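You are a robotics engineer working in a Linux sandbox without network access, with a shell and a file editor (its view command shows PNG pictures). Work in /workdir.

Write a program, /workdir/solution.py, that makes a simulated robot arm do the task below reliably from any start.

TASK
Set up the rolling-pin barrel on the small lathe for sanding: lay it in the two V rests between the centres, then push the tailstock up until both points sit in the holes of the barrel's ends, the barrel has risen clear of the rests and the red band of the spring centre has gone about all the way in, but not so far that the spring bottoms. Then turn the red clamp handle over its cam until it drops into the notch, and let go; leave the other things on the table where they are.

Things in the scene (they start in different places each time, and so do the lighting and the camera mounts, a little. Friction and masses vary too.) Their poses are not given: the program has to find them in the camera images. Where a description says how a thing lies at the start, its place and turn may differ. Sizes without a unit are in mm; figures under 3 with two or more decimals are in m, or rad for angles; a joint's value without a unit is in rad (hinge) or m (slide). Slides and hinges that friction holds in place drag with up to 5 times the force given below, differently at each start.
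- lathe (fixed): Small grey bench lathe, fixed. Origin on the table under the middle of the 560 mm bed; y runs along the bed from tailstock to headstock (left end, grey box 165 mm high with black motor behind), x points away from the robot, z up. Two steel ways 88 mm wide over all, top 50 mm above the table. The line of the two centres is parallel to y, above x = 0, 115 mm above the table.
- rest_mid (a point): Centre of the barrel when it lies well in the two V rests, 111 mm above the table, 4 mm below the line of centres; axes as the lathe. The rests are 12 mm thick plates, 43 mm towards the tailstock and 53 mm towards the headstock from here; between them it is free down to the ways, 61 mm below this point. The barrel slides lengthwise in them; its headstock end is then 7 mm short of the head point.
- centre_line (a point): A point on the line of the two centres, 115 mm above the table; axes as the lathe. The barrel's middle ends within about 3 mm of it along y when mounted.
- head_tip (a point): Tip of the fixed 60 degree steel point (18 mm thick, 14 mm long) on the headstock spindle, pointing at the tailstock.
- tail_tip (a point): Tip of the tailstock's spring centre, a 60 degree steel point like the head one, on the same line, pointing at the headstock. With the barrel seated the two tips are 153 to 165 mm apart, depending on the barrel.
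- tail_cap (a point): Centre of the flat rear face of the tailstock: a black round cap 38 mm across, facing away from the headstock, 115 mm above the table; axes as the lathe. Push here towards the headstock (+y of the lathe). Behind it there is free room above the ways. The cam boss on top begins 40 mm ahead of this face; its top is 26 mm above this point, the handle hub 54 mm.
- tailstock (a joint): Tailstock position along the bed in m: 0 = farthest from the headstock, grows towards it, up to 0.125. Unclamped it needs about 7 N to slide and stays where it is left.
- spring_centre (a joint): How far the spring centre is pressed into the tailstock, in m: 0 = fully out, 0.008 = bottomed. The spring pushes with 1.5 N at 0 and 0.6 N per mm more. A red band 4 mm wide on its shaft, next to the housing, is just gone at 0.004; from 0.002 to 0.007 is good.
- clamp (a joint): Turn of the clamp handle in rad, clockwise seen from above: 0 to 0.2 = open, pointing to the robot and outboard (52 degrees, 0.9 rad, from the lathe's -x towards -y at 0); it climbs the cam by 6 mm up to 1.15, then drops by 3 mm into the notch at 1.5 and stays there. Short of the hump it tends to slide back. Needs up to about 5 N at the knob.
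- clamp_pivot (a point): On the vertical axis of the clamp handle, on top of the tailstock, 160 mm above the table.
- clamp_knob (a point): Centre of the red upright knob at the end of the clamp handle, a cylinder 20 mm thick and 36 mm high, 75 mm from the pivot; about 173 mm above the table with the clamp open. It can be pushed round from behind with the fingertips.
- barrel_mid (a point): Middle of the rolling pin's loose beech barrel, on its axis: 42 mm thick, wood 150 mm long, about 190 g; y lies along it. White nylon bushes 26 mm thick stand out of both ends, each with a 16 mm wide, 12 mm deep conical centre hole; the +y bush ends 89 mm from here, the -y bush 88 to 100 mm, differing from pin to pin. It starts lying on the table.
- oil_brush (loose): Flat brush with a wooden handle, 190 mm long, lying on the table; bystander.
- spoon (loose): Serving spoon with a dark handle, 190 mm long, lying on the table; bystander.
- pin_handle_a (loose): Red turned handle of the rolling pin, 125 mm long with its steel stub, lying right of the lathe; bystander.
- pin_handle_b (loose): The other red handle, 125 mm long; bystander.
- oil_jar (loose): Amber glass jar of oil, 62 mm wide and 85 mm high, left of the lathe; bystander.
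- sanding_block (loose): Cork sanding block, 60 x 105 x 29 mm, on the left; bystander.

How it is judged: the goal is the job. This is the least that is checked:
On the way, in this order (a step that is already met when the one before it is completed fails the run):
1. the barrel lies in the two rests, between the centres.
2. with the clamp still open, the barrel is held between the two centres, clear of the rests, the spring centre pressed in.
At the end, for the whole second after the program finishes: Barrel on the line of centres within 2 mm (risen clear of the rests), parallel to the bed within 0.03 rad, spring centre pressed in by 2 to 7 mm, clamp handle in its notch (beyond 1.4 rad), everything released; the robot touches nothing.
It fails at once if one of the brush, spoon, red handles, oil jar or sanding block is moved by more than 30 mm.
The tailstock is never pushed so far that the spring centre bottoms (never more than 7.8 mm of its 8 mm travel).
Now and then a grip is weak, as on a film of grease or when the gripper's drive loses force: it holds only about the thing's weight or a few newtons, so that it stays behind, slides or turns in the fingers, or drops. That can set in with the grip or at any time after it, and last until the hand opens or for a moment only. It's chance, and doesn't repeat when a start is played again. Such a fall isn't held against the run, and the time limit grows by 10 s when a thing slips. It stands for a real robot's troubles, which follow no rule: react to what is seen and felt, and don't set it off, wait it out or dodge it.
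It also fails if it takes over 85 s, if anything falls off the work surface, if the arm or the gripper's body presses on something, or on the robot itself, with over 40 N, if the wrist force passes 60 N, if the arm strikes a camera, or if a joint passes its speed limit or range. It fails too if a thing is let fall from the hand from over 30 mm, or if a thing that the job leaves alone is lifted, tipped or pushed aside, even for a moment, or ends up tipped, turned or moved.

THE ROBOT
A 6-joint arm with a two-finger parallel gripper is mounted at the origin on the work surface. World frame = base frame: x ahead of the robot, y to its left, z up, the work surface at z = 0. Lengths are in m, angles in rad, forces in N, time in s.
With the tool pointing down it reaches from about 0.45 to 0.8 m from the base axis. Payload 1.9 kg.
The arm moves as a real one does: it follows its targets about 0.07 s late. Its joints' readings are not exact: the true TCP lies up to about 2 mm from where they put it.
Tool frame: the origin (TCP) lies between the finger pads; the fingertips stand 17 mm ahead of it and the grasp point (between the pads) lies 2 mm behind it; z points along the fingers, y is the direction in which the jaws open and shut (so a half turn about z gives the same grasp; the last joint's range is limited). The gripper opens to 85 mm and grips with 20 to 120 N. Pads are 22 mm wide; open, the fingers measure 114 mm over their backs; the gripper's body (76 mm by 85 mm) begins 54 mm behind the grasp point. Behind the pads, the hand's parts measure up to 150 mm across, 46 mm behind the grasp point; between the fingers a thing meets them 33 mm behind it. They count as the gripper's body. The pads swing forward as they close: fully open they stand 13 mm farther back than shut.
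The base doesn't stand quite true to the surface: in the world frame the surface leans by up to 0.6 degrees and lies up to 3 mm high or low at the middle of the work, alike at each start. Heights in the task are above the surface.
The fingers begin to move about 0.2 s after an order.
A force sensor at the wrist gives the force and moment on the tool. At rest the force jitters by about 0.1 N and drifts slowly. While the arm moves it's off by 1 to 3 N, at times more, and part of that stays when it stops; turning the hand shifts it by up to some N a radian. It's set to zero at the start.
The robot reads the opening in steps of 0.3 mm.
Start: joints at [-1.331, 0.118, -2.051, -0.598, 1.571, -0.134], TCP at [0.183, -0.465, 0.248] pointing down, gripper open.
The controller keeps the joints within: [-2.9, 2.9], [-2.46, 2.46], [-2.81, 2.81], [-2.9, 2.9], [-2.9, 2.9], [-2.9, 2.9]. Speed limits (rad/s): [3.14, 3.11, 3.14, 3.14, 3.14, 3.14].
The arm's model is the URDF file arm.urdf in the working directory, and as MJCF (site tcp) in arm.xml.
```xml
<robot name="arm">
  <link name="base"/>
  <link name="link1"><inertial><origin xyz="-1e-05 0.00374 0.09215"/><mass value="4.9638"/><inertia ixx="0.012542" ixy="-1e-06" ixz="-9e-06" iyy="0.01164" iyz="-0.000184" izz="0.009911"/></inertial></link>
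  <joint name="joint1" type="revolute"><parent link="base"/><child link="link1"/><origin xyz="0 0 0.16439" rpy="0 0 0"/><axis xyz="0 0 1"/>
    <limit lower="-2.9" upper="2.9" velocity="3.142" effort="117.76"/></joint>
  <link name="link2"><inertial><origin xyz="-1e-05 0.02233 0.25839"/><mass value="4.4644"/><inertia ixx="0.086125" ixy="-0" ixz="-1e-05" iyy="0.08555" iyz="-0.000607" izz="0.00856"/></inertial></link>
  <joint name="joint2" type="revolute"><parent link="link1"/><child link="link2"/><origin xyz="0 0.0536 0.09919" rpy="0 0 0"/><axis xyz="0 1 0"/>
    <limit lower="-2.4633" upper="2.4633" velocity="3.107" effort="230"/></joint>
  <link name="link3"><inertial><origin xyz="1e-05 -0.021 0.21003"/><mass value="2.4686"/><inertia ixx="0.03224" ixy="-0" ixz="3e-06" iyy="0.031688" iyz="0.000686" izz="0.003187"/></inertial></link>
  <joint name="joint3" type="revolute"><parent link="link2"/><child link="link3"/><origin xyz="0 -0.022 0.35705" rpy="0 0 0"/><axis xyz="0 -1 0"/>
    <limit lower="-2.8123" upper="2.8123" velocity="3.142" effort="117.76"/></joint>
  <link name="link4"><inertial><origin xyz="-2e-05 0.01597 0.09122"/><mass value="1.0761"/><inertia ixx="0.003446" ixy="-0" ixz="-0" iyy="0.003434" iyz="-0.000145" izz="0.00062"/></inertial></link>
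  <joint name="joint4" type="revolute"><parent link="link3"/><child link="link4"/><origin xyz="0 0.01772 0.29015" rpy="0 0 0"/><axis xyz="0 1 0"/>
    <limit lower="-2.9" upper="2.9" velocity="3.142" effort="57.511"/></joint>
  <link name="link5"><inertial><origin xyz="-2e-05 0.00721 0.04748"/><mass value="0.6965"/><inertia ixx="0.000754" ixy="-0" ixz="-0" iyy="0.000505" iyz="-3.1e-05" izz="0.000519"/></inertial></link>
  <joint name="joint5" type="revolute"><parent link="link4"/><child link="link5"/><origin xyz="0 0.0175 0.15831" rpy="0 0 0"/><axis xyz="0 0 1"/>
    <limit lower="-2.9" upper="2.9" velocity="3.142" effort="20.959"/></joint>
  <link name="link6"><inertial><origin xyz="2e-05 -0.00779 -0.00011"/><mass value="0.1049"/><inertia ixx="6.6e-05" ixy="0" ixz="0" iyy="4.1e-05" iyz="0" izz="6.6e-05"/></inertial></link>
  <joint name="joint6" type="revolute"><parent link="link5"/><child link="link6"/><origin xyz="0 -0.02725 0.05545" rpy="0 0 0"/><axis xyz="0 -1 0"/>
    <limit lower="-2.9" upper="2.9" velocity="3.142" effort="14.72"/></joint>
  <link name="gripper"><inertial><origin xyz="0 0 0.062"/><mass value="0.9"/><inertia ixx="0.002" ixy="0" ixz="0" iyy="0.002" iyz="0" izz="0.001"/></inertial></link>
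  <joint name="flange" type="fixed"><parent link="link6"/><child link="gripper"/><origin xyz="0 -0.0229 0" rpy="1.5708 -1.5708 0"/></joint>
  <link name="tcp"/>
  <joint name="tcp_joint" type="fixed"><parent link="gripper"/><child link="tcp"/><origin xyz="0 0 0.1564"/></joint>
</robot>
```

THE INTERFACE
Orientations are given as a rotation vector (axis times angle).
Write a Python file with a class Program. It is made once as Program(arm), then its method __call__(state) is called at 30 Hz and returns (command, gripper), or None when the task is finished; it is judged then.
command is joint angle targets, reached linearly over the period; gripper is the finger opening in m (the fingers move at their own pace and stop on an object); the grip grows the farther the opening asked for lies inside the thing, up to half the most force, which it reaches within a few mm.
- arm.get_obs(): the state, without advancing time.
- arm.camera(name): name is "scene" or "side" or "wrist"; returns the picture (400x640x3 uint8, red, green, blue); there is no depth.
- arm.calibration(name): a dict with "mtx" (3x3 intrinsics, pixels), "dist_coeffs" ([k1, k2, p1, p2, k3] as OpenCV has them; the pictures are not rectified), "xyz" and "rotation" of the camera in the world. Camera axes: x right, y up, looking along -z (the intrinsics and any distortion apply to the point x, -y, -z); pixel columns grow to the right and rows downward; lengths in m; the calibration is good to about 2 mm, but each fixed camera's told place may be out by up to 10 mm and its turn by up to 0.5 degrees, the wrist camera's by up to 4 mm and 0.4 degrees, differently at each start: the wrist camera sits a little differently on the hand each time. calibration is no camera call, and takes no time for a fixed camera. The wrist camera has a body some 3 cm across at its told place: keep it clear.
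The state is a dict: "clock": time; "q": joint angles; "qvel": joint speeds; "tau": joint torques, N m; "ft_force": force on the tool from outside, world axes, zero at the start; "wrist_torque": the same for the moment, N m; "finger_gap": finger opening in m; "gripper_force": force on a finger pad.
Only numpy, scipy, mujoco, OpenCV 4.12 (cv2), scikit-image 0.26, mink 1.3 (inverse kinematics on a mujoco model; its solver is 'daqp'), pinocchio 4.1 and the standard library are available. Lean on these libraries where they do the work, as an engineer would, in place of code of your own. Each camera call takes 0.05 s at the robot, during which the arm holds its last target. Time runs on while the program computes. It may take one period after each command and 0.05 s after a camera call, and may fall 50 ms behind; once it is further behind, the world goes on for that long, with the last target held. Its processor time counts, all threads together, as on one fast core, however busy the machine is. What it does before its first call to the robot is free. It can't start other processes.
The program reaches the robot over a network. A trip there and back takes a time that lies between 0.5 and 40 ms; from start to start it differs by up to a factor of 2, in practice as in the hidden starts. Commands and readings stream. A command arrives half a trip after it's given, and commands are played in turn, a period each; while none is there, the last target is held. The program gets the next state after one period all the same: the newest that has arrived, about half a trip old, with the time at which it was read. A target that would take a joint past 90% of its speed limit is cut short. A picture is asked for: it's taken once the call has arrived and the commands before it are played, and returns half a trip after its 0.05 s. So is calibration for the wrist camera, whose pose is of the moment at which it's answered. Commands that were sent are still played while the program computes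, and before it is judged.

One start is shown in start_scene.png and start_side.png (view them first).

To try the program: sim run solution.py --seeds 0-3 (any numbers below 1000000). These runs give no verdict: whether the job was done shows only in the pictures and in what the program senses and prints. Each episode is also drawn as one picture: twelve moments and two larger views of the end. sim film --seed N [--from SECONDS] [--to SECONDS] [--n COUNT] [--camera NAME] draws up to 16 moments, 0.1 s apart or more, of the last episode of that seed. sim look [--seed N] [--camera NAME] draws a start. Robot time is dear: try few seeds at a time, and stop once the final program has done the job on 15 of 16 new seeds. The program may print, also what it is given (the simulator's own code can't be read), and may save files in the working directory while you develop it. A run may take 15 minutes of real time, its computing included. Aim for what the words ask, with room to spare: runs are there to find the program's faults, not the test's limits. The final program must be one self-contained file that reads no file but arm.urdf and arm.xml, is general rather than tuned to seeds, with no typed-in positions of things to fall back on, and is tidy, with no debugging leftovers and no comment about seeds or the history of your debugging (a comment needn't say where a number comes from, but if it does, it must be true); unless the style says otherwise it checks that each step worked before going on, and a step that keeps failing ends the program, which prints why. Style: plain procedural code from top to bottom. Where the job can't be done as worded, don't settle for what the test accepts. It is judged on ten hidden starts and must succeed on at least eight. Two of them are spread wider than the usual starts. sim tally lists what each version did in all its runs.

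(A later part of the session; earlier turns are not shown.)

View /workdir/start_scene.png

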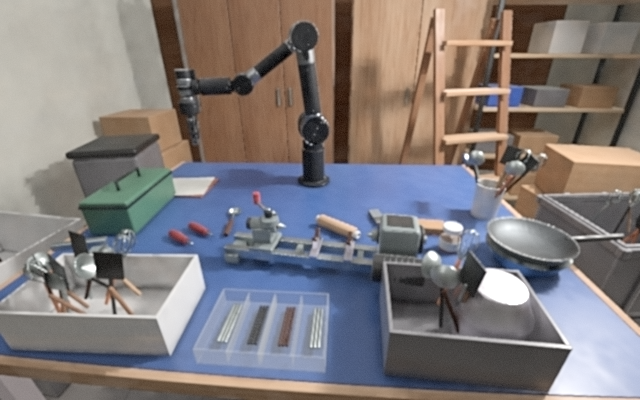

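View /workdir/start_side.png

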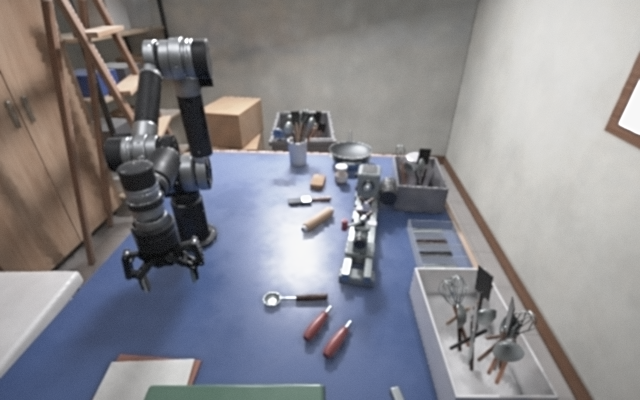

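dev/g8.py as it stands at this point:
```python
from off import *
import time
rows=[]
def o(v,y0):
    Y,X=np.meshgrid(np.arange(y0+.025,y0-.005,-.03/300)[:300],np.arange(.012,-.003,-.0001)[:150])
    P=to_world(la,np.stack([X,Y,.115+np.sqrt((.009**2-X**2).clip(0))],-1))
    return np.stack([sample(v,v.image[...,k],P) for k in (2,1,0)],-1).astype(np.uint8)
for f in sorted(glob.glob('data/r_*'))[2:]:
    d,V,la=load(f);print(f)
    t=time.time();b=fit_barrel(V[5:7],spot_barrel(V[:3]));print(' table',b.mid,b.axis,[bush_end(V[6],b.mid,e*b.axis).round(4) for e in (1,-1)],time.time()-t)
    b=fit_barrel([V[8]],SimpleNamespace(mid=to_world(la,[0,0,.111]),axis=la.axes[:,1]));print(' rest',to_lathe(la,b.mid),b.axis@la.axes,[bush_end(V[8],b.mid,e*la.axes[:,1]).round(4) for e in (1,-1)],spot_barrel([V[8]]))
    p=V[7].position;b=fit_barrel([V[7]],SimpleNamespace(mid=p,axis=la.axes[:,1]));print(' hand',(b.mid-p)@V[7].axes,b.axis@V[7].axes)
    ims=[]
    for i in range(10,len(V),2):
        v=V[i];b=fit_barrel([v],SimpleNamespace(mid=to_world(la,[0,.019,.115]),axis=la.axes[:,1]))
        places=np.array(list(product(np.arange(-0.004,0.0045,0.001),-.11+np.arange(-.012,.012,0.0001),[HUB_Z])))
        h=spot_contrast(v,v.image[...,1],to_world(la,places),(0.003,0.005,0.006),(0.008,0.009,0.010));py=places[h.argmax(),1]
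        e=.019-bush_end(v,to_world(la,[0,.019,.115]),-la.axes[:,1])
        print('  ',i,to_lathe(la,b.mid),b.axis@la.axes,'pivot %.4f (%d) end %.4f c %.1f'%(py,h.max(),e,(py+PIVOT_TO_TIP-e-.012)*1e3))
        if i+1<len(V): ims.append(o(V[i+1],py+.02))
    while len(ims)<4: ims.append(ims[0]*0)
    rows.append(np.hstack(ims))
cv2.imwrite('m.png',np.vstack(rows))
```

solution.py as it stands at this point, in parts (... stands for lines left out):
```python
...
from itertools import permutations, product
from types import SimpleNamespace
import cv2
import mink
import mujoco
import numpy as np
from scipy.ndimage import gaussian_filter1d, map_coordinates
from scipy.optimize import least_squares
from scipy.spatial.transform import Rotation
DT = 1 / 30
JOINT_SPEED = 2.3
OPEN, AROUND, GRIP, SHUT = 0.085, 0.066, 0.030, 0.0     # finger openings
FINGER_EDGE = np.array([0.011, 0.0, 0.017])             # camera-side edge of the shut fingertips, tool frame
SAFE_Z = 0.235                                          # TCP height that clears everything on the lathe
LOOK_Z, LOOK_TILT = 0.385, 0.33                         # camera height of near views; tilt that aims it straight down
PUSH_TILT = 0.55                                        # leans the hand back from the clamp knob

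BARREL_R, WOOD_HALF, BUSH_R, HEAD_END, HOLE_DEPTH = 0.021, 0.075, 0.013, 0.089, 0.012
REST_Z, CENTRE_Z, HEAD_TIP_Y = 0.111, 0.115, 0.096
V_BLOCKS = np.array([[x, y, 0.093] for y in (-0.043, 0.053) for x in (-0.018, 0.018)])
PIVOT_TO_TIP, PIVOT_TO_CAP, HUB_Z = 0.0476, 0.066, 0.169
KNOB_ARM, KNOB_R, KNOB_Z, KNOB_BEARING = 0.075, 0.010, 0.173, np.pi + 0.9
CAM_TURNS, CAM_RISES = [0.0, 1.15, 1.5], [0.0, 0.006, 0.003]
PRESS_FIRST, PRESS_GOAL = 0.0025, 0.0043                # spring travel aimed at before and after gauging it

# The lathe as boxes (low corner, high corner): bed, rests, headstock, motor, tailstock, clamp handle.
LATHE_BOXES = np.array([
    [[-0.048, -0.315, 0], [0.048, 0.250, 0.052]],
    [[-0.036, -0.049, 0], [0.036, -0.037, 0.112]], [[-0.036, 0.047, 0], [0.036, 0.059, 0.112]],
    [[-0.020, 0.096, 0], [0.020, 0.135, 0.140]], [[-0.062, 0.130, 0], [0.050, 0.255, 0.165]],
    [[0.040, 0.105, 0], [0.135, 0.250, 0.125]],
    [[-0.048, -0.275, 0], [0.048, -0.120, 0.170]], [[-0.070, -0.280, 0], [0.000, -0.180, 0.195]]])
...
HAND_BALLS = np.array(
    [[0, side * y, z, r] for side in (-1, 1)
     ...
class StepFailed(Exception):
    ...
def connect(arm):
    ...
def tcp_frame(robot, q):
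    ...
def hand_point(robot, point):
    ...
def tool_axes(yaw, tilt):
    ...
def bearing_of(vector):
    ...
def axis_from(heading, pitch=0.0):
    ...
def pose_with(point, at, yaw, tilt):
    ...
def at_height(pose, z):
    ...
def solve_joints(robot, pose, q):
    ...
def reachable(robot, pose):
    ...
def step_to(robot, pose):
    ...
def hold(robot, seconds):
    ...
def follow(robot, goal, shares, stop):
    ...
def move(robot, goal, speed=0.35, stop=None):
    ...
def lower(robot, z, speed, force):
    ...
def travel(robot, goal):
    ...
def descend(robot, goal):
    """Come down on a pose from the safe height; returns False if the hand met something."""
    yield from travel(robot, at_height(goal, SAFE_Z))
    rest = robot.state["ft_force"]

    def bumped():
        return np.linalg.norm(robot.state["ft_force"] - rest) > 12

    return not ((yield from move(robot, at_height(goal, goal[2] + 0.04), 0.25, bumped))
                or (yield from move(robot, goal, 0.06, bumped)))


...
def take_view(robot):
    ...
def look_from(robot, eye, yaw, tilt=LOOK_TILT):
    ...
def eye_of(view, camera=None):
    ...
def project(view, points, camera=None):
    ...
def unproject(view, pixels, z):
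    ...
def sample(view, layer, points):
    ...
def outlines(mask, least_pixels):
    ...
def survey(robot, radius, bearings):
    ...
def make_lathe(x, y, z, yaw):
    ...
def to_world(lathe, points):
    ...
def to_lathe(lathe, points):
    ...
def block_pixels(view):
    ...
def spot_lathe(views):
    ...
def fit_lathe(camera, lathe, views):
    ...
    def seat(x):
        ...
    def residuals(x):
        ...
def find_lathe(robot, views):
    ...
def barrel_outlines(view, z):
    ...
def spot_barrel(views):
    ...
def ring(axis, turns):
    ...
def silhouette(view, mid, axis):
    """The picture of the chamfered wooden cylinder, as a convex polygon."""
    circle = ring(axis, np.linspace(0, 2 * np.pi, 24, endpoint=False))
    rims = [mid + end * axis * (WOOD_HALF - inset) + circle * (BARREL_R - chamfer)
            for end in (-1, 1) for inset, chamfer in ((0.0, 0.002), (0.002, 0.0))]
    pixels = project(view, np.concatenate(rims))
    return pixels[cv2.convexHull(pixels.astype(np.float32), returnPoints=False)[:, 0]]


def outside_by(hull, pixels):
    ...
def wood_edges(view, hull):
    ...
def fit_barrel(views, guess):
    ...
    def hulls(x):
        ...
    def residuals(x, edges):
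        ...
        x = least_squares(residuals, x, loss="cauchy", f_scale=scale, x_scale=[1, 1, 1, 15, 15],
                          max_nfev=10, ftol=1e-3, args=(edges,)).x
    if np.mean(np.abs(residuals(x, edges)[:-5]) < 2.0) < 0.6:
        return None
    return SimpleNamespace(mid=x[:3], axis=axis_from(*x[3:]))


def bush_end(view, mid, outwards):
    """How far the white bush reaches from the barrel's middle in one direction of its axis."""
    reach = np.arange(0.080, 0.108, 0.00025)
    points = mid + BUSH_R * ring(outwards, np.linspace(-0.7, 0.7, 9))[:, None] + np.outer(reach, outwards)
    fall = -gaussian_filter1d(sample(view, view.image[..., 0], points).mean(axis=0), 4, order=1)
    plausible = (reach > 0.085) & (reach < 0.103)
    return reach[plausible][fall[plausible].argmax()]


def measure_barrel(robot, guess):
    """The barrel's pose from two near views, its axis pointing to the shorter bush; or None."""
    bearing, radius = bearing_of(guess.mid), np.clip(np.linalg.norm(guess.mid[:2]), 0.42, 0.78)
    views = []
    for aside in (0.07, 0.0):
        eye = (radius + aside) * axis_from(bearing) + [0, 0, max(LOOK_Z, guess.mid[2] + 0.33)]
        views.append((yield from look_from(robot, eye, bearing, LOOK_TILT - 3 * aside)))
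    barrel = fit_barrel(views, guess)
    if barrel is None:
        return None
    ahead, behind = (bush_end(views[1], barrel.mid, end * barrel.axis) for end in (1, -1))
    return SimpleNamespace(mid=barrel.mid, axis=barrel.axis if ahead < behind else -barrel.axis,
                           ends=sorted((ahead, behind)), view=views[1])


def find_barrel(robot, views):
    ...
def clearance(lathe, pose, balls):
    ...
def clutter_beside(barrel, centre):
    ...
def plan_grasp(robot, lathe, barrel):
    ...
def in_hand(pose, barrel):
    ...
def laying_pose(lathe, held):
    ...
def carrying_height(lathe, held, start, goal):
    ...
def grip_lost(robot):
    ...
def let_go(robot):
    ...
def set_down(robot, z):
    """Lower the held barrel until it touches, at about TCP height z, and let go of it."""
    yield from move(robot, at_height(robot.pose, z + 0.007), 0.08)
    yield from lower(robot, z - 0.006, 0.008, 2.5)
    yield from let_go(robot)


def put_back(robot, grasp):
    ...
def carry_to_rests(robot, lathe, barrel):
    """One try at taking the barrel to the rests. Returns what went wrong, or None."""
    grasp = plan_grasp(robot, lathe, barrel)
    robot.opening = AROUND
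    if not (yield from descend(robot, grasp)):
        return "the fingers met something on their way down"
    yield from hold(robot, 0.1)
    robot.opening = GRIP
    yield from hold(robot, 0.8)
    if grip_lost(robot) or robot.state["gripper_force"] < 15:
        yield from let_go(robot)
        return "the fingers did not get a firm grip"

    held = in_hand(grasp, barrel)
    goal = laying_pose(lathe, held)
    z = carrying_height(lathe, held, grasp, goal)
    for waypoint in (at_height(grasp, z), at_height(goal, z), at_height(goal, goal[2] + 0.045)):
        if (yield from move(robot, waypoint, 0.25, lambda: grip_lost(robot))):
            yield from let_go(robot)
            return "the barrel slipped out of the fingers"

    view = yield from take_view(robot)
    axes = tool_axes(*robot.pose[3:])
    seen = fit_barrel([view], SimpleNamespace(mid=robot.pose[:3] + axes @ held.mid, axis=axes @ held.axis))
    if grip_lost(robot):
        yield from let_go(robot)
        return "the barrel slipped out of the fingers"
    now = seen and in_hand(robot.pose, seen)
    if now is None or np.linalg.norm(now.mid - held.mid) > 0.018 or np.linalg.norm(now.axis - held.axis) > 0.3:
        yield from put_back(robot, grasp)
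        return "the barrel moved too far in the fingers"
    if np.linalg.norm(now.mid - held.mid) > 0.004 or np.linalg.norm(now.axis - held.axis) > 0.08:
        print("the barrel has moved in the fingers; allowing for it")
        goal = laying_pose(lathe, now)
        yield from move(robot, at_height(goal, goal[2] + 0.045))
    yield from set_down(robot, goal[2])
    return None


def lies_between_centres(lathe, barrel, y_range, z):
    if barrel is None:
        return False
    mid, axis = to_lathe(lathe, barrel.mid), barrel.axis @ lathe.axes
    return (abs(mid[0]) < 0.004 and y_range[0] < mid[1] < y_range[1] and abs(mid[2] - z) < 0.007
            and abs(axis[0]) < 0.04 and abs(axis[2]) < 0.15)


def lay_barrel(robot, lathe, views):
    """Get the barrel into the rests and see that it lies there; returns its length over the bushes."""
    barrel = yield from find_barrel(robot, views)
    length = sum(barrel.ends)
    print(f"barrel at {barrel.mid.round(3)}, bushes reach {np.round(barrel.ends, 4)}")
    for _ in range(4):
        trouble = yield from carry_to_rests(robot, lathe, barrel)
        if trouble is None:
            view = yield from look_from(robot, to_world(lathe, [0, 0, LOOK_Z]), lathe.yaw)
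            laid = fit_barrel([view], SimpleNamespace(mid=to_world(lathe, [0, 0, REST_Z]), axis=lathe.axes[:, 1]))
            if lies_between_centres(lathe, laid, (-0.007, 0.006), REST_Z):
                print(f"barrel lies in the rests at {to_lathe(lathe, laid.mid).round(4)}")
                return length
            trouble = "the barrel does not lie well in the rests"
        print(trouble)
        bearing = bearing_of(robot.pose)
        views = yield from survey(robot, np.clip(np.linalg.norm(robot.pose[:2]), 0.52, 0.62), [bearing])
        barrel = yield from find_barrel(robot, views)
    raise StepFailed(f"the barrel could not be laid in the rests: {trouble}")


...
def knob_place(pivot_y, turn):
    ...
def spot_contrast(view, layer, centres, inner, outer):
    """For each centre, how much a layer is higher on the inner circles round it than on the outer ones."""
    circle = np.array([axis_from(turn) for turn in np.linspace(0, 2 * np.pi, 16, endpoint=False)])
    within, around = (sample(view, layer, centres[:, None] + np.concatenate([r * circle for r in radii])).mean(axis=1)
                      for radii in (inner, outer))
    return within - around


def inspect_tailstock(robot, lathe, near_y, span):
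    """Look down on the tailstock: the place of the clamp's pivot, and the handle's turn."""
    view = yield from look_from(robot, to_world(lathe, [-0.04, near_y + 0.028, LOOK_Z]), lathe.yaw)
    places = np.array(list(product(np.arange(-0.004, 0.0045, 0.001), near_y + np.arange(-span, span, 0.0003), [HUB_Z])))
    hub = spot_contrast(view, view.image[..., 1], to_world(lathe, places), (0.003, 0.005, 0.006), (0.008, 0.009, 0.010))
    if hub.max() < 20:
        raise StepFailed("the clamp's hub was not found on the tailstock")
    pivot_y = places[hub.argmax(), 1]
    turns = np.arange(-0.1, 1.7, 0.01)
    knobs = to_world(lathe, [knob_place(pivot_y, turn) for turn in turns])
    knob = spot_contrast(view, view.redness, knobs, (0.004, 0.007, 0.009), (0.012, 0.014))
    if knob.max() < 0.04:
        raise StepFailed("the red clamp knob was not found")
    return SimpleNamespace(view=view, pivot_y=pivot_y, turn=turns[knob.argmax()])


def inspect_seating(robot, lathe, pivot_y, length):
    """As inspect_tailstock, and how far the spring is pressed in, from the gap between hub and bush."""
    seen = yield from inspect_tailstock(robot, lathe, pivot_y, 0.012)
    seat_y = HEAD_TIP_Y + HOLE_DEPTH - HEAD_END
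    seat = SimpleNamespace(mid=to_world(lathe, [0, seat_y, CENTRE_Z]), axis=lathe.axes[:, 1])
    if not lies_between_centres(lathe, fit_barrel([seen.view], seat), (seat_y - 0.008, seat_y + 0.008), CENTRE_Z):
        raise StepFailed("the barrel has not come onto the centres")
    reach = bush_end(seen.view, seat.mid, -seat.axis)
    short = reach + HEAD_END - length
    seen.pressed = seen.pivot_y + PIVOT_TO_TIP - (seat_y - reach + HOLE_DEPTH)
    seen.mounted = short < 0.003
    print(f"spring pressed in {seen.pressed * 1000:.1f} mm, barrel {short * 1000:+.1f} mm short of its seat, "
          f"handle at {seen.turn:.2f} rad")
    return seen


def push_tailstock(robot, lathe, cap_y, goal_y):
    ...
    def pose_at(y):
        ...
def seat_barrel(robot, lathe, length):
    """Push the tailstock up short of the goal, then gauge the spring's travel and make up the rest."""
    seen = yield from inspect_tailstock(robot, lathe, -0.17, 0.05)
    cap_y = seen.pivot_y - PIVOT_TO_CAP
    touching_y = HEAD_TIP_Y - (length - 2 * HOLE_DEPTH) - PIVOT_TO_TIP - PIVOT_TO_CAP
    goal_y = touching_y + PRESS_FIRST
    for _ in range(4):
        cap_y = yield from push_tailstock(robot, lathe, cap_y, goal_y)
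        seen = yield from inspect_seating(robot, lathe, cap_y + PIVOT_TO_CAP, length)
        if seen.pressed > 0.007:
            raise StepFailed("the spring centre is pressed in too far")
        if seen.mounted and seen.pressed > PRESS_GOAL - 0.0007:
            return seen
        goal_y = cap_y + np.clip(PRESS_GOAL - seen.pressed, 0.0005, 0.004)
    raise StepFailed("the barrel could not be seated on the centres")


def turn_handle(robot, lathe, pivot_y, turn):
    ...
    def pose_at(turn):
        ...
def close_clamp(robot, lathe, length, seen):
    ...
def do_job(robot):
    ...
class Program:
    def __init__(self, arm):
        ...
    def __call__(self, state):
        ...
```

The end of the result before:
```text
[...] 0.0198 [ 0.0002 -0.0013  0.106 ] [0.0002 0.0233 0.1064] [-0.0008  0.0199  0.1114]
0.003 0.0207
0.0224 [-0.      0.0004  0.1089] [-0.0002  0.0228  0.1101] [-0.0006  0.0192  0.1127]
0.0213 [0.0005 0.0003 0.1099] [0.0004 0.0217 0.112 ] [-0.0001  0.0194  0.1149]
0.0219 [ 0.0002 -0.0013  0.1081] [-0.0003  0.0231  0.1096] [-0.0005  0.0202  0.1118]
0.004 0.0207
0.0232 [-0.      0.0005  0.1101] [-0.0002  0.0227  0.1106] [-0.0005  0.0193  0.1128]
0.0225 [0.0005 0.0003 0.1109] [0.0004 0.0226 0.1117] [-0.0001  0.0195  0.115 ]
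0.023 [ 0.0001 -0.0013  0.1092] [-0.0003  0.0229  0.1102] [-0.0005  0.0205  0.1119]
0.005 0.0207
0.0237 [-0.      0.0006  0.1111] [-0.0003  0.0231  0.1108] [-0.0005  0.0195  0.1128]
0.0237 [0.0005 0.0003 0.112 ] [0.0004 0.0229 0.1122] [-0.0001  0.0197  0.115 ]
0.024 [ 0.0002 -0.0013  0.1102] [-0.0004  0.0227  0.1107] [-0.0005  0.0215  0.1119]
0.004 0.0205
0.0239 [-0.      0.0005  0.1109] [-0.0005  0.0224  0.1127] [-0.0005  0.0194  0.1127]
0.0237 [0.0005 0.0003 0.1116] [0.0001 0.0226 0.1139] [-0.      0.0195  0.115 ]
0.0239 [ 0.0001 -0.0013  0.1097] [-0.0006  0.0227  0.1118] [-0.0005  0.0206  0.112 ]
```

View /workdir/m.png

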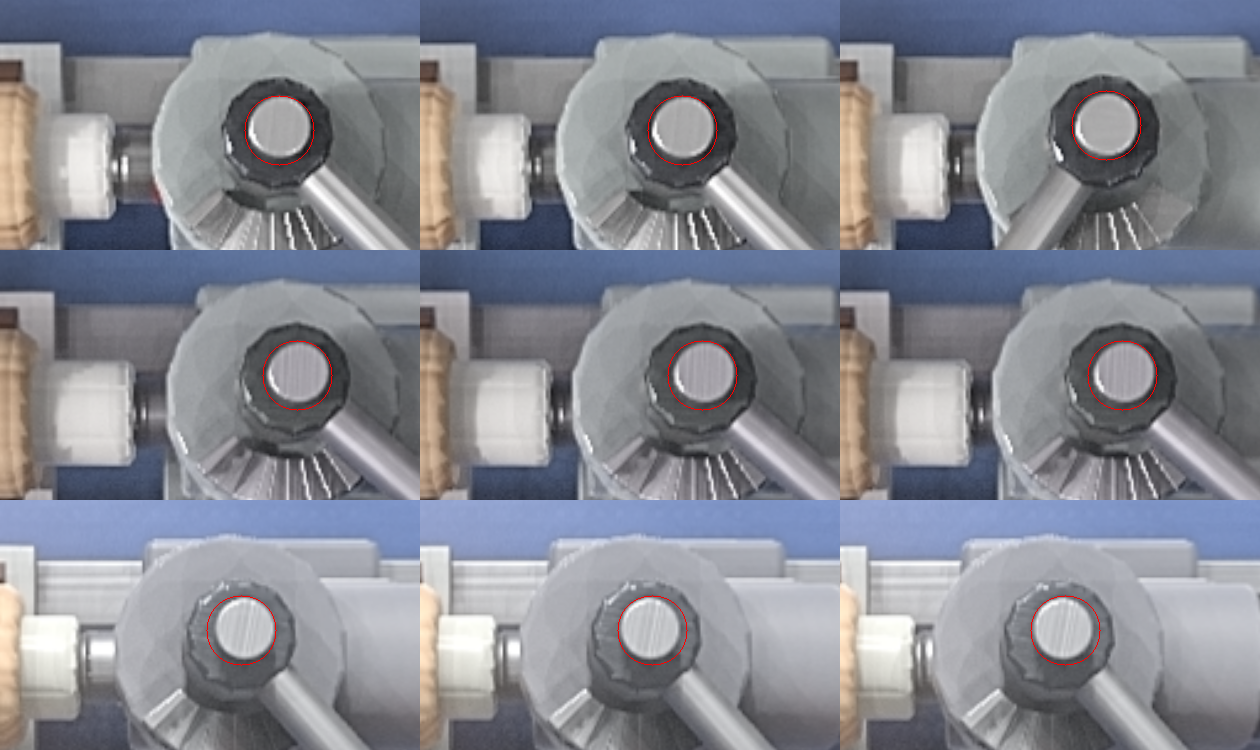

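```bash
cd /workdir; python - <<'E'
s=open('solution.py').read()
def rep(a,b):
    global s
    assert s.count(a)==1,(s.count(a),a); s=s.replace(a,b)
rep("((0.0, 0.002), (0.002, 0.0))","((0.0, 0.0035), (0.0035, 0.0003))")
rep("(0.003, 0.005, 0.006), (0.008, 0.009, 0.010))","(0.003, 0.0048, 0.0055), (0.0066, 0.0073, 0.009))")
rep("product(np.arange(-0.004, 0.0045, 0.001), near_y","product(np.arange(-0.004, 0.0045, 0.0005), near_y")
rep("np.linspace(0, 2 * np.pi, 16, endpoint=False)","np.linspace(0, 2 * np.pi, 20, endpoint=False)")
rep("def bush_end(view, mid, outwards):","def bush_end(view, mid, outwards, least=0.085, most=0.103):")
rep("    reach = np.arange(0.080, 0.108, 0.00025)\n","    reach = np.arange(least - 0.005, most + 0.005, 0.00025)\n")
rep("(reach > 0.085) & (reach < 0.103)","(reach > least) & (reach < most)")
rep("""    reach = bush_end(seen.view, seat.mid, -seat.axis)
    short = reach + HEAD_END - length
""","""    seated_reach = length - HEAD_END
    reach = bush_end(seen.view, seat.mid, -seat.axis, seated_reach - 0.004, seated_reach + 0.005)
    short = reach - seated_reach
""")
open('solution.py','w').write(s)
E
sed -i 's/(0.003,0.005,0.006),(0.008,0.009,0.010)/(0.003, 0.0048, 0.0055), (0.0066, 0.0073, 0.009)/; s/np.arange(-0.004,0.0045,0.001)/np.arange(-0.004,0.0045,0.0005)/' dev/g8.py; python dev/g8.py
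```

```text
data/r_17992185218_137.pkl
 table [ 0.4773 -0.2656  0.0226] [ 0.1461  0.9893 -0.0041] [np.float64(0.0883), np.float64(0.0928)] 0.04138684272766113
 rest [-0.      0.0005  0.1092] [0.0009 0.9999 0.0149] [np.float64(0.0888), np.float64(0.0925)] namespace(mid=array([ 0.6346, -0.013 ,  0.09  ]), axis=array([0.12  , 0.9928, 0.    ]))
 hand [ 0.0199 -0.0004  0.0039] [ 0.9523 -0.0039  0.3053]
   10 [-0.0002  0.0227  0.1104] [ 0.0028  0.9998 -0.0172] pivot -0.1108 (117) end -0.0738 c -1.5
   12 [-0.0003  0.0229  0.1104] [ 0.0035  0.9997 -0.0222] pivot -0.1075 (117) end -0.0738 c 1.8
   14 [-0.0003  0.0205  0.1108] [-0.0011  1.      0.0047] pivot -0.1082 (116) end -0.0740 c 1.4
data/r_17992187100_965.pkl
 table [0.4561 0.0813 0.0215] [0.9904 0.1368 0.0213] [np.float64(0.0885), np.float64(0.098)] 0.04639410972595215
 rest [0.0005 0.0003 0.11  ] [ 0.0007  1.     -0.0048] [np.float64(0.0888), np.float64(0.099)] namespace(mid=array([0.6439, 0.0968, 0.09  ]), axis=array([0.1285, 0.9917, 0.    ]))
 hand [-0.0025 -0.0003 -0.0029] [ 0.9998 -0.0009 -0.0209]
   10 [0.0004 0.0217 0.112 ] [ 0.0005  0.9999 -0.01  ] pivot -0.1144 (97) end -0.0800 c 1.2
   12 [0.0003 0.0202 0.1131] [ 0.0002  1.     -0.0094] pivot -0.1118 (96) end -0.0798 c 3.5
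data/r_17992187493_1343.pkl
 table [ 0.4581 -0.0487  0.0222] [0.9292 0.3696 0.0026] [np.float64(0.0883), np.float64(0.0885)] 0.037735700607299805
 rest [ 0.0002 -0.0013  0.1083] [ 0.0048  1.     -0.0025] [np.float64(0.088), np.float64(0.0885)] namespace(mid=array([0.6161, 0.1323, 0.09  ]), axis=array([-0.1294,  0.9916,  0.    ]))
 hand [ 0.0009 -0.0006 -0.0017] [-0.9989  0.0027 -0.0474]
   10 [-0.0003  0.023   0.1098] [ 0.0045  0.9994 -0.0335] pivot -0.1039 (94) end -0.0688 c 0.4
   12 [-0.0003  0.0227  0.1097] [ 0.0036  0.9996 -0.0285] pivot -0.1009 (93) end -0.0685 c 3.2
   14 [-0.0003  0.0223  0.1098] [ 0.0032  0.9998 -0.0208] pivot -0.0995 (91) end -0.0685 c 4.6
   16 [-0.0003  0.0219  0.1104] [ 0.0032  0.9995 -0.0305] pivot -0.1003 (93) end -0.0688 c 4.0
```

```bash
cd /workdir; python - <<'E'
s=open('solution.py').read()
def rep(a,b):
    global s
    assert s.count(a)==1,(s.count(a),a); s=s.replace(a,b)
rep("= 0.0476, 0.066","= 0.048, 0.066")
rep("PRESS_FIRST, PRESS_GOAL = 0.0025, 0.0043","PRESS_FIRST, PRESS_GOAL = 0.0030, 0.0043")
rep("def measure_barrel(",'''def overall_length(view, barrel):
    """Length over both bushes, with what their chamfers hide from the camera."""
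    return bush_end(view, barrel.mid, barrel.axis) + bush_end(view, barrel.mid, -barrel.axis) + 0.0012


def measure_barrel(''')
rep("""    ahead, behind = (bush_end(views[1], barrel.mid, end * barrel.axis) for end in (1, -1))
    return SimpleNamespace(mid=barrel.mid, axis=barrel.axis if ahead < behind else -barrel.axis,
                           ends=sorted((ahead, behind)), view=views[1])
""","""    ahead, behind = (sum(bush_end(view, barrel.mid, end * barrel.axis) for view in views) for end in (1, -1))
    return SimpleNamespace(mid=barrel.mid, axis=barrel.axis if ahead < behind else -barrel.axis,
                           lengths=[overall_length(view, barrel) for view in views], view=views[1])
""")
rep("""    length = sum(barrel.ends)
    print(f"barrel at {barrel.mid.round(3)}, bushes reach {np.round(barrel.ends, 4)}")
""","""    lengths = barrel.lengths
    print(f"barrel at {barrel.mid.round(3)}")
""")
rep("""                print(f"barrel lies in the rests at {to_lathe(lathe, laid.mid).round(4)}")
                return length
""","""                lengths = lengths + [overall_length(view, laid)]
                print(f"barrel lies in the rests at {to_lathe(lathe, laid.mid).round(4)}, length {np.round(lengths, 4)}")
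                return np.median(lengths)
""")
rep("""    yield from move(robot, at_height(robot.pose, z + 0.007), 0.08)
    yield from lower(robot, z - 0.006, 0.008, 2.5)
""","""    rest = robot.state["ft_force"]
    if not (yield from move(robot, at_height(robot.pose, z + 0.009), 0.06, lambda: robot.state["ft_force"][2] - rest[2] > 8)):
        yield from lower(robot, z - 0.008, 0.010, 2.5)
""")
rep("""    if now is None or np.linalg.norm(now.mid - held.mid) > 0.018 or np.linalg.norm(now.axis - held.axis) > 0.3:
""","""    if now is None or abs(now.mid[0] - held.mid[0]) > 0.016 or np.linalg.norm(now.axis - held.axis) > 0.35:
""")
rep("""    if np.linalg.norm(now.mid - held.mid) > 0.004 or np.linalg.norm(now.axis - held.axis) > 0.08:
""","""    if np.any(np.abs(now.mid - held.mid) > [0.004, 0.004, 0.007]) or np.linalg.norm(now.axis - held.axis) > 0.1:
""")
rep("abs(mid[2] - z) < 0.007","abs(mid[2] - z) < 0.009")
open('solution.py','w').write(s)
E
cat solution.py dev/rec.py > dev/t.py; sim run dev/t.py --seeds 3-8
```

```text
seed 3: ran (56.2 s, 0.25 s of it while the program computed)
  peaks (forces smoothed over 0.04 s; joint_speed as a share of its limit): {'wrist_N': 20.7, 'joint_speed': 0.71}
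  printed:
    7.5   lathe fit [-0.5 -1.   2.9  0.9  5.8 -4.8] 20 0.25 5.3
    7.5 rests at [ 0.564 -0.025  0.001], lathe turned 0.023 rad
    10.0 barrel at [0.478 0.33  0.022]
    10.0   grasp [0.478 0.33  0.024 0.993 0.04 ] room 0.051 held [ 0.    -0.     0.002]
    20.3 barrel lies in the rests at [ 0.0002 -0.0003  0.109 ], length [0.1857 0.1842 0.185 ]
    28.7   push -0.2431 -0.176 -0.1762
    31.0 spring pressed in 2.5 mm, barrel -0.5 mm short of its seat, handle at 0.04 rad
    36.4   push -0.1762 -0.1745 -0.1747
    38.8 spring pressed in 3.5 mm, barrel -0.8 mm short of its seat, handle at 0.05 rad
    44.2   push -0.1747 -0.1739 -0.1742
    46.5 spring pressed in 4.0 mm, barrel -0.8 mm short of its seat, handle at 0.05 rad
    54.7 spring pressed in 3.7 mm, barrel -0.5 mm short of its seat, handle at 1.50 rad
    54.7 done: the barrel is mounted and the tailstock clamped
    54.7 data/r_17992189853_254.pkl
seed 4: ran (48.46 s, 0.24 s of it while the program computed)
  peaks (forces smoothed over 0.04 s; joint_speed as a share of its limit): {'wrist_N': 16.45, 'joint_speed': 0.71}
  printed:
    7.3   lathe fit [-0.6 -0.9 -1.2  0.3  3.7 -3.6] 20 0.36 6.5
    7.3 rests at [ 0.644  0.097 -0.001], lathe turned -0.126 rad
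    9.6 barrel at [0.456 0.081 0.021]
    9.6   grasp [0.456 0.081 0.023 0.137 0.021] room 0.055 held [-0.    -0.     0.002]
    19.4 barrel lies in the rests at [ 0.0005 -0.0005  0.1098], length [0.1885 0.1877 0.1885]
    28.4   push -0.2536 -0.1795 -0.1797
    30.8 spring pressed in 2.6 mm, barrel -0.8 mm short of its seat, handle at 0.05 rad
    36.5   push -0.1797 -0.178 -0.1783
    38.9 spring pressed in 3.7 mm, barrel -0.8 mm short of its seat, handle at 0.05 rad
    47.0 spring pressed in 3.7 mm, barrel -0.5 mm short of its seat, handle at 1.51 rad
    47.0 done: the barrel is mounted and the tailstock clamped
    47.0 data/r_17992189721_965.pkl
seed 5: ran (50.21 s, 0.17 s of it while the program computed)
  peaks (forces smoothed over 0.04 s; joint_speed as a share of its limit): {'wrist_N': 21.03, 'joint_speed': 0.71}
  printed:
    7.2   lathe fit [-2.6 -2.1 -0.2 -1.4  3.5 -9.9] 18 0.37 1.0
    7.2 rests at [ 0.634  0.12  -0.   ], lathe turned -0.063 rad
    9.8 barrel at [ 0.501 -0.283  0.021]
    9.8   grasp [ 0.501 -0.283  0.023  0.124  0.005] room 0.065 held [-0.     0.     0.002]
    20.9 barrel lies in the rests at [0.0003 0.0002 0.1081], length [0.1815 0.1815 0.1822]
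    30.2   push -0.2575 -0.1725 -0.1727
    32.6 spring pressed in 2.3 mm, barrel -1.0 mm short of its seat, handle at 0.04 rad
    38.2   push -0.1727 -0.1708 -0.171
    40.6 spring pressed in 3.8 mm, barrel -1.3 mm short of its seat, handle at 0.04 rad
    48.8 spring pressed in 3.5 mm, barrel -1.0 mm short of its seat, handle at 1.51 rad
    48.8 done: the barrel is mounted and the tailstock clamped
    48.8 data/r_17992189740_1204.pkl
seed 6: ran (49.48 s, 0.18 s of it while the program computed)
  peaks (forces smoothed over 0.04 s; joint_speed as a share of its limit): {'wrist_N': 16.52, 'joint_speed': 0.7}
  printed:
    7.2   lathe fit [-0.2 -1.5  3.6  1.3  3.2 -5.9] 18 0.26 0.9
    7.2 rests at [0.577 0.17  0.002], lathe turned -0.036 rad
    9.7 barrel at [ 0.459 -0.236  0.022]
    9.7   grasp [ 0.459 -0.236  0.024 -0.559  0.006] room 0.04 held [-0.     0.     0.002]
    20.9 barrel lies in the rests at [-0.0002  0.0005  0.1079], length [0.184  0.1837 0.184 ]
    29.6   push -0.2443 -0.175 -0.1752
    32.0 spring pressed in 2.3 mm, barrel -0.8 mm short of its seat, handle at 0.09 rad
    37.5   push -0.1752 -0.1732 -0.1735
    39.9 spring pressed in 4.0 mm, barrel -0.8 mm short of its seat, handle at 0.09 rad
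    48.0 spring pressed in 3.7 mm, barrel -0.8 mm short of its seat, handle at 1.50 rad
    48.0 done: the barrel is mounted and the tailstock clamped
    48.0 data/r_17992189748_1695.pkl
seed 7: ran (50.61 s, 0.17 s of it while the program computed)
  peaks (forces smoothed over 0.04 s; joint_speed as a share of its limit): {'wrist_N': 19.04, 'joint_speed': 0.72}
  printed:
    7.3   lathe fit [-0.4  0.5  1.7  3.2  1.3 -4. ] 18 0.2 1.0
    7.3 rests at [0.618 0.139 0.   ], lathe turned -0.082 rad
    9.9 barrel at [0.465 0.305 0.021]
    9.9   grasp [ 0.465  0.305  0.023 -0.741  0.006] room 0.024 held [-0.     0.     0.002]
    21.4 barrel lies in the rests at [-0.      0.001   0.1092], length [0.1815 0.1817 0.1822]
    30.4   push -0.25 -0.1727 -0.173
    32.9 spring pressed in 2.9 mm, barrel -0.8 mm short of its seat, handle at 0.04 rad
    38.5   push -0.173 -0.1716 -0.1718
    41.0 spring pressed in 3.8 mm, barrel -0.8 mm short of its seat, handle at 0.04 rad
    49.1 spring pressed in 3.5 mm, barrel -0.8 mm short of its seat, handle at 1.50 rad
    49.1 done: the barrel is mounted and the tailstock clamped
    49.1 data/r_17992190278_1390.pkl
seed 8: ran (51.35 s, 0.13 s of it while the program computed)
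  peaks (forces smoothed over 0.04 s; joint_speed as a share of its limit): {'wrist_N': 20.16, 'joint_speed': 0.72}
  printed:
    7.2   lathe fit [  0.4   0.5   1.2   1.4   1.  -10.6] 18 0.21 5.6
    7.2 rests at [0.606 0.194 0.001], lathe turned 0.088 rad
    10.0 barrel at [ 0.547 -0.323  0.022]
    10.0   grasp [ 0.547 -0.323  0.024  0.669  0.002] room 0.153 held [-0.    -0.     0.002]
    21.9 barrel lies in the rests at [-4.000e-04  1.000e-04  1.076e-01], length [0.1815 0.1812 0.1827]
    31.4   push -0.2608 -0.1725 -0.1727
    33.7 spring pressed in 3.2 mm, barrel -0.5 mm short of its seat, handle at 0.04 rad
    39.3   push -0.1727 -0.1716 -0.1718
    41.7 spring pressed in 3.8 mm, barrel -0.5 mm short of its seat, handle at 0.04 rad
    49.9 spring pressed in 3.2 mm, barrel -0.5 mm short of its seat, handle at 1.50 rad
    49.9 done: the barrel is mounted and the tailstock clamped
    49.9 data/r_17992190309_1942.pkl
seed 3 drawn, picture: /workdir/pics/film_15_3.png
seed 4 drawn, picture: /workdir/pics/film_15_4.png
seed 5 drawn, picture: /workdir/pics/film_15_5.png
seed 6 drawn, picture: /workdir/pics/film_15_6.png
seed 7 drawn, picture: /workdir/pics/film_15_7.png
seed 8 drawn, picture: /workdir/pics/film_15_8.png
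6 run
```

```bash
cd /workdir; sed -i 's/PRESS_FIRST, PRESS_GOAL = 0.0030, 0.0043/PRESS_FIRST, PRESS_GOAL = 0.0035, 0.0047/; s/seen.pressed > PRESS_GOAL - 0.0007/seen.pressed > PRESS_GOAL - 0.001/' solution.py
cat > dev/drop.py <<'E'

_call=Program.__call__
def call(self,state):
    out=_call(self,state)
    if out is None: return None
    q,g=out
    if g==GRIP and not hasattr(self,'t0'): self.t0=state['clock']
    if hasattr(self,'t0') and not hasattr(self,'over'):
        if g!=GRIP: self.over=1
        elif state['clock']>self.t0+DELAY:
            if not hasattr(self,'said'): self.said=1; print('  LOOSEN at',to_lathe(EXTRA['lathe'],self.robot.pose[:3]).round(3))
            g=0.046
    return q,g
Program.__call__=call
E
i=0; for d in 1.2 2.0 2.5 2.9; do i=$((i+1)); (cat solution.py dev/rec.py dev/drop.py; echo "DELAY=$d") > dev/d$i.py; sim run dev/d$i.py --seeds $((8+i)) > dev/o$i.txt 2>&1; cat dev/o$i.txt; done
```

```text
seed 9: ran (64.29 s, 0.18 s of it while the program computed)
  peaks (forces smoothed over 0.04 s; joint_speed as a share of its limit): {'wrist_N': 20.6, 'joint_speed': 0.72}
  printed:
    7.3   lathe fit [-0.2 -2.7  0.2 -2.7  3.  -6.7] 20 0.23 1.6
    7.3 rests at [0.633 0.075 0.003], lathe turned 0.084 rad
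    9.5 barrel at [ 0.513 -0.081  0.023]
    9.5   grasp [ 5.190e-01 -6.600e-02  2.500e-02  1.185e+00 -1.000e-03] room 0.008 held [-0.016  0.     0.002]
    13.4   LOOSEN at [-0.125 -0.13   0.128]
    21.2 the barrel moved too far in the fingers
    25.1   grasp [ 0.52  -0.065  0.024  1.184  0.002] room 0.008 held [0.    0.    0.002]
    35.6 barrel lies in the rests at [-0.0006  0.0004  0.1084], length [0.178  0.1782 0.1785]
    44.6   push -0.247 -0.1687 -0.1689
    46.9 spring pressed in 2.4 mm, barrel -1.5 mm short of its seat, handle at 0.06 rad
    52.4   push -0.1689 -0.1666 -0.1668
    54.7 spring pressed in 4.5 mm, barrel -1.5 mm short of its seat, handle at 0.06 rad
    62.8 spring pressed in 4.1 mm, barrel -1.3 mm short of its seat, handle at 1.50 rad
    62.8 done: the barrel is mounted and the tailstock clamped
    62.8 data/r_17992191191_746.pkl
seed 9 drawn, picture: /workdir/pics/film_16_9.png
1 run
seed 10: ran (29.02 s, 0.13 s of it while the program computed)
  peaks (forces smoothed over 0.04 s; joint_speed as a share of its limit): {'wrist_N': 4.68, 'joint_speed': 0.66}
  printed:
    7.3   lathe fit [ 2.2  0.9 -0.4  0.   7.6 -5.6] 20 0.32 1.6
    7.3 rests at [0.644 0.072 0.   ], lathe turned -0.104 rad
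    9.8 barrel at [ 0.423 -0.3    0.022]
    9.8   grasp [ 0.423 -0.3    0.024 -1.8    0.01 ] room 0.099 held [ 0.    -0.     0.002]
    14.4   LOOSEN at [-0.158 -0.344  0.235]
    23.3 the barrel moved too far in the fingers
    27.6 stopped: the barrel lies where the hand cannot get round it
    27.6 data/r_17992191410_721.pkl
seed 10 drawn, picture: /workdir/pics/film_17_10.png
1 run
seed 11: ran (11.44 s, 0.12 s of it while the program computed)
  peaks (forces smoothed over 0.04 s; joint_speed as a share of its limit): {'wrist_N': 2.34, 'joint_speed': 0.66}
  printed:
    7.4   lathe fit [ 3.7 -1.1  1.1 -1.9 -1.7 -9. ] 20 0.32 0.9
    7.4 rests at [ 0.525 -0.019  0.   ], lathe turned -0.141 rad
    10.0 barrel at [0.538 0.291 0.02 ]
    10.0 stopped: the barrel lies where the hand cannot get round it
    10.0 data/r_17992191518_192.pkl
seed 11 drawn, picture: /workdir/pics/film_18_11.png
1 run
seed 12: ran (11.06 s, 0.12 s of it while the program computed)
  peaks (forces smoothed over 0.04 s; joint_speed as a share of its limit): {'wrist_N': 2.14, 'joint_speed': 0.66}
  printed:
    7.2   lathe fit [-1.7 -0.9  3.   0.8  5.8 -7.3] 18 0.37 2.9
    7.2 rests at [0.568 0.168 0.001], lathe turned -0.092 rad
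    9.6 barrel at [ 0.418 -0.076  0.024]
    9.6 stopped: the barrel lies where the hand cannot get round it
    9.6 data/r_17992191622_1679.pkl
seed 12 drawn, picture: /workdir/pics/film_19_12.png
1 run
```

```bash
cd /workdir; python - <<'E'
import pickle,cv2,numpy as np
ims=[]
for f,idx in (('17992191191_746',(1,6,7)),('17992191410_721',(7,8,10)),('17992191518_192',(1,2,6)),('17992191622_1679',(0,1,6))):
    V=pickle.load(open('data/r_%s.pkl'%f,'rb'))['views']; ims.append(np.hstack([V[i]['image'][...,::-1] for i in idx]))
cv2.imwrite('m.png',np.vstack(ims))
d=pickle.load(open('data/r_17992191410_721.pkl','rb'))
for s,p in d['log']:
    if 14.2<s['clock']<15.3: print(round(s['clock'],2),s['finger_gap'],round(s['gripper_force'],1),s['ft_force'].round(1))
E
```

View /workdir/m.png

```text
14.22 0.0402 60.7 [-0.6 -0.8 -2.7]
14.25 0.0402 60.7 [-0.3 -1.1 -2. ]
14.28 0.0402 60.7 [-0.4 -0.6 -1.4]
14.32 0.0402 60.7 [-0.2 -0.1 -1.3]
14.35 0.0402 60.7 [-0.5 -0.4 -1.6]
14.38 0.0402 60.7 [-1.4 -0.1 -2.1]
14.42 0.0402 60.7 [-1.8 -0.6 -2.2]
14.45 0.0402 60.7 [-0.6 -1.2 -2.4]
14.48 0.0402 60.7 [-0.4 -0.8 -2.8]
14.52 0.0402 60.7 [-0.6 -0.8 -2. ]
14.55 0.0402 60.7 [-1.1 -0.7 -2.1]
14.58 0.0402 60.7 [ 0.3 -1.  -2.1]
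14.62 0.0402 60.7 [ 0.4 -0.1 -3.4]
14.65 0.0402 60.7 [-0.4 -0.1 -2.7]
14.68 0.043952000000000005 0.0 [-0.   0.5 -0.8]
14.72 0.045828 0.0 [-0.5 -0.2 -0.9]
14.75 0.046096 0.0 [-0.5  0.1 -0.1]
14.78 0.046096 0.0 [-1.1  0.6 -1.8]
14.82 0.046096 0.0 [-0.3  1.6 -2.3]
14.85 0.046096 0.0 [-0.   0.7 -0.8]
14.88 0.046096 0.0 [0.6 0.2 0.1]
14.92 0.046096 0.0 [-0.6  0.6 -1.5]
14.95 0.046096 0.0 [ 0.7  0.4 -0.5]
14.98 0.046096 0.0 [ 0.4 -0.1 -0.2]
15.02 0.046096 0.0 [-0.1  0.1 -0.9]
15.05 0.046096 0.0 [1.1 0.7 0.5]
15.08 0.046096 0.0 [ 0.3 -0.7  1.3]
15.12 0.046096 0.0 [ 2.  -0.2 -1.1]
15.15 0.046096 0.0 [ 1.3 -0.9  0.3]
15.18 0.046096 0.0 [0.2 1.1 0.4]
15.22 0.046096 0.0 [-0.9  0.9  0.3]
15.25 0.046096 0.0 [-1.1  1.4 -0.7]
15.28 0.046096 0.0 [-0.2  0.9 -1.2]
```

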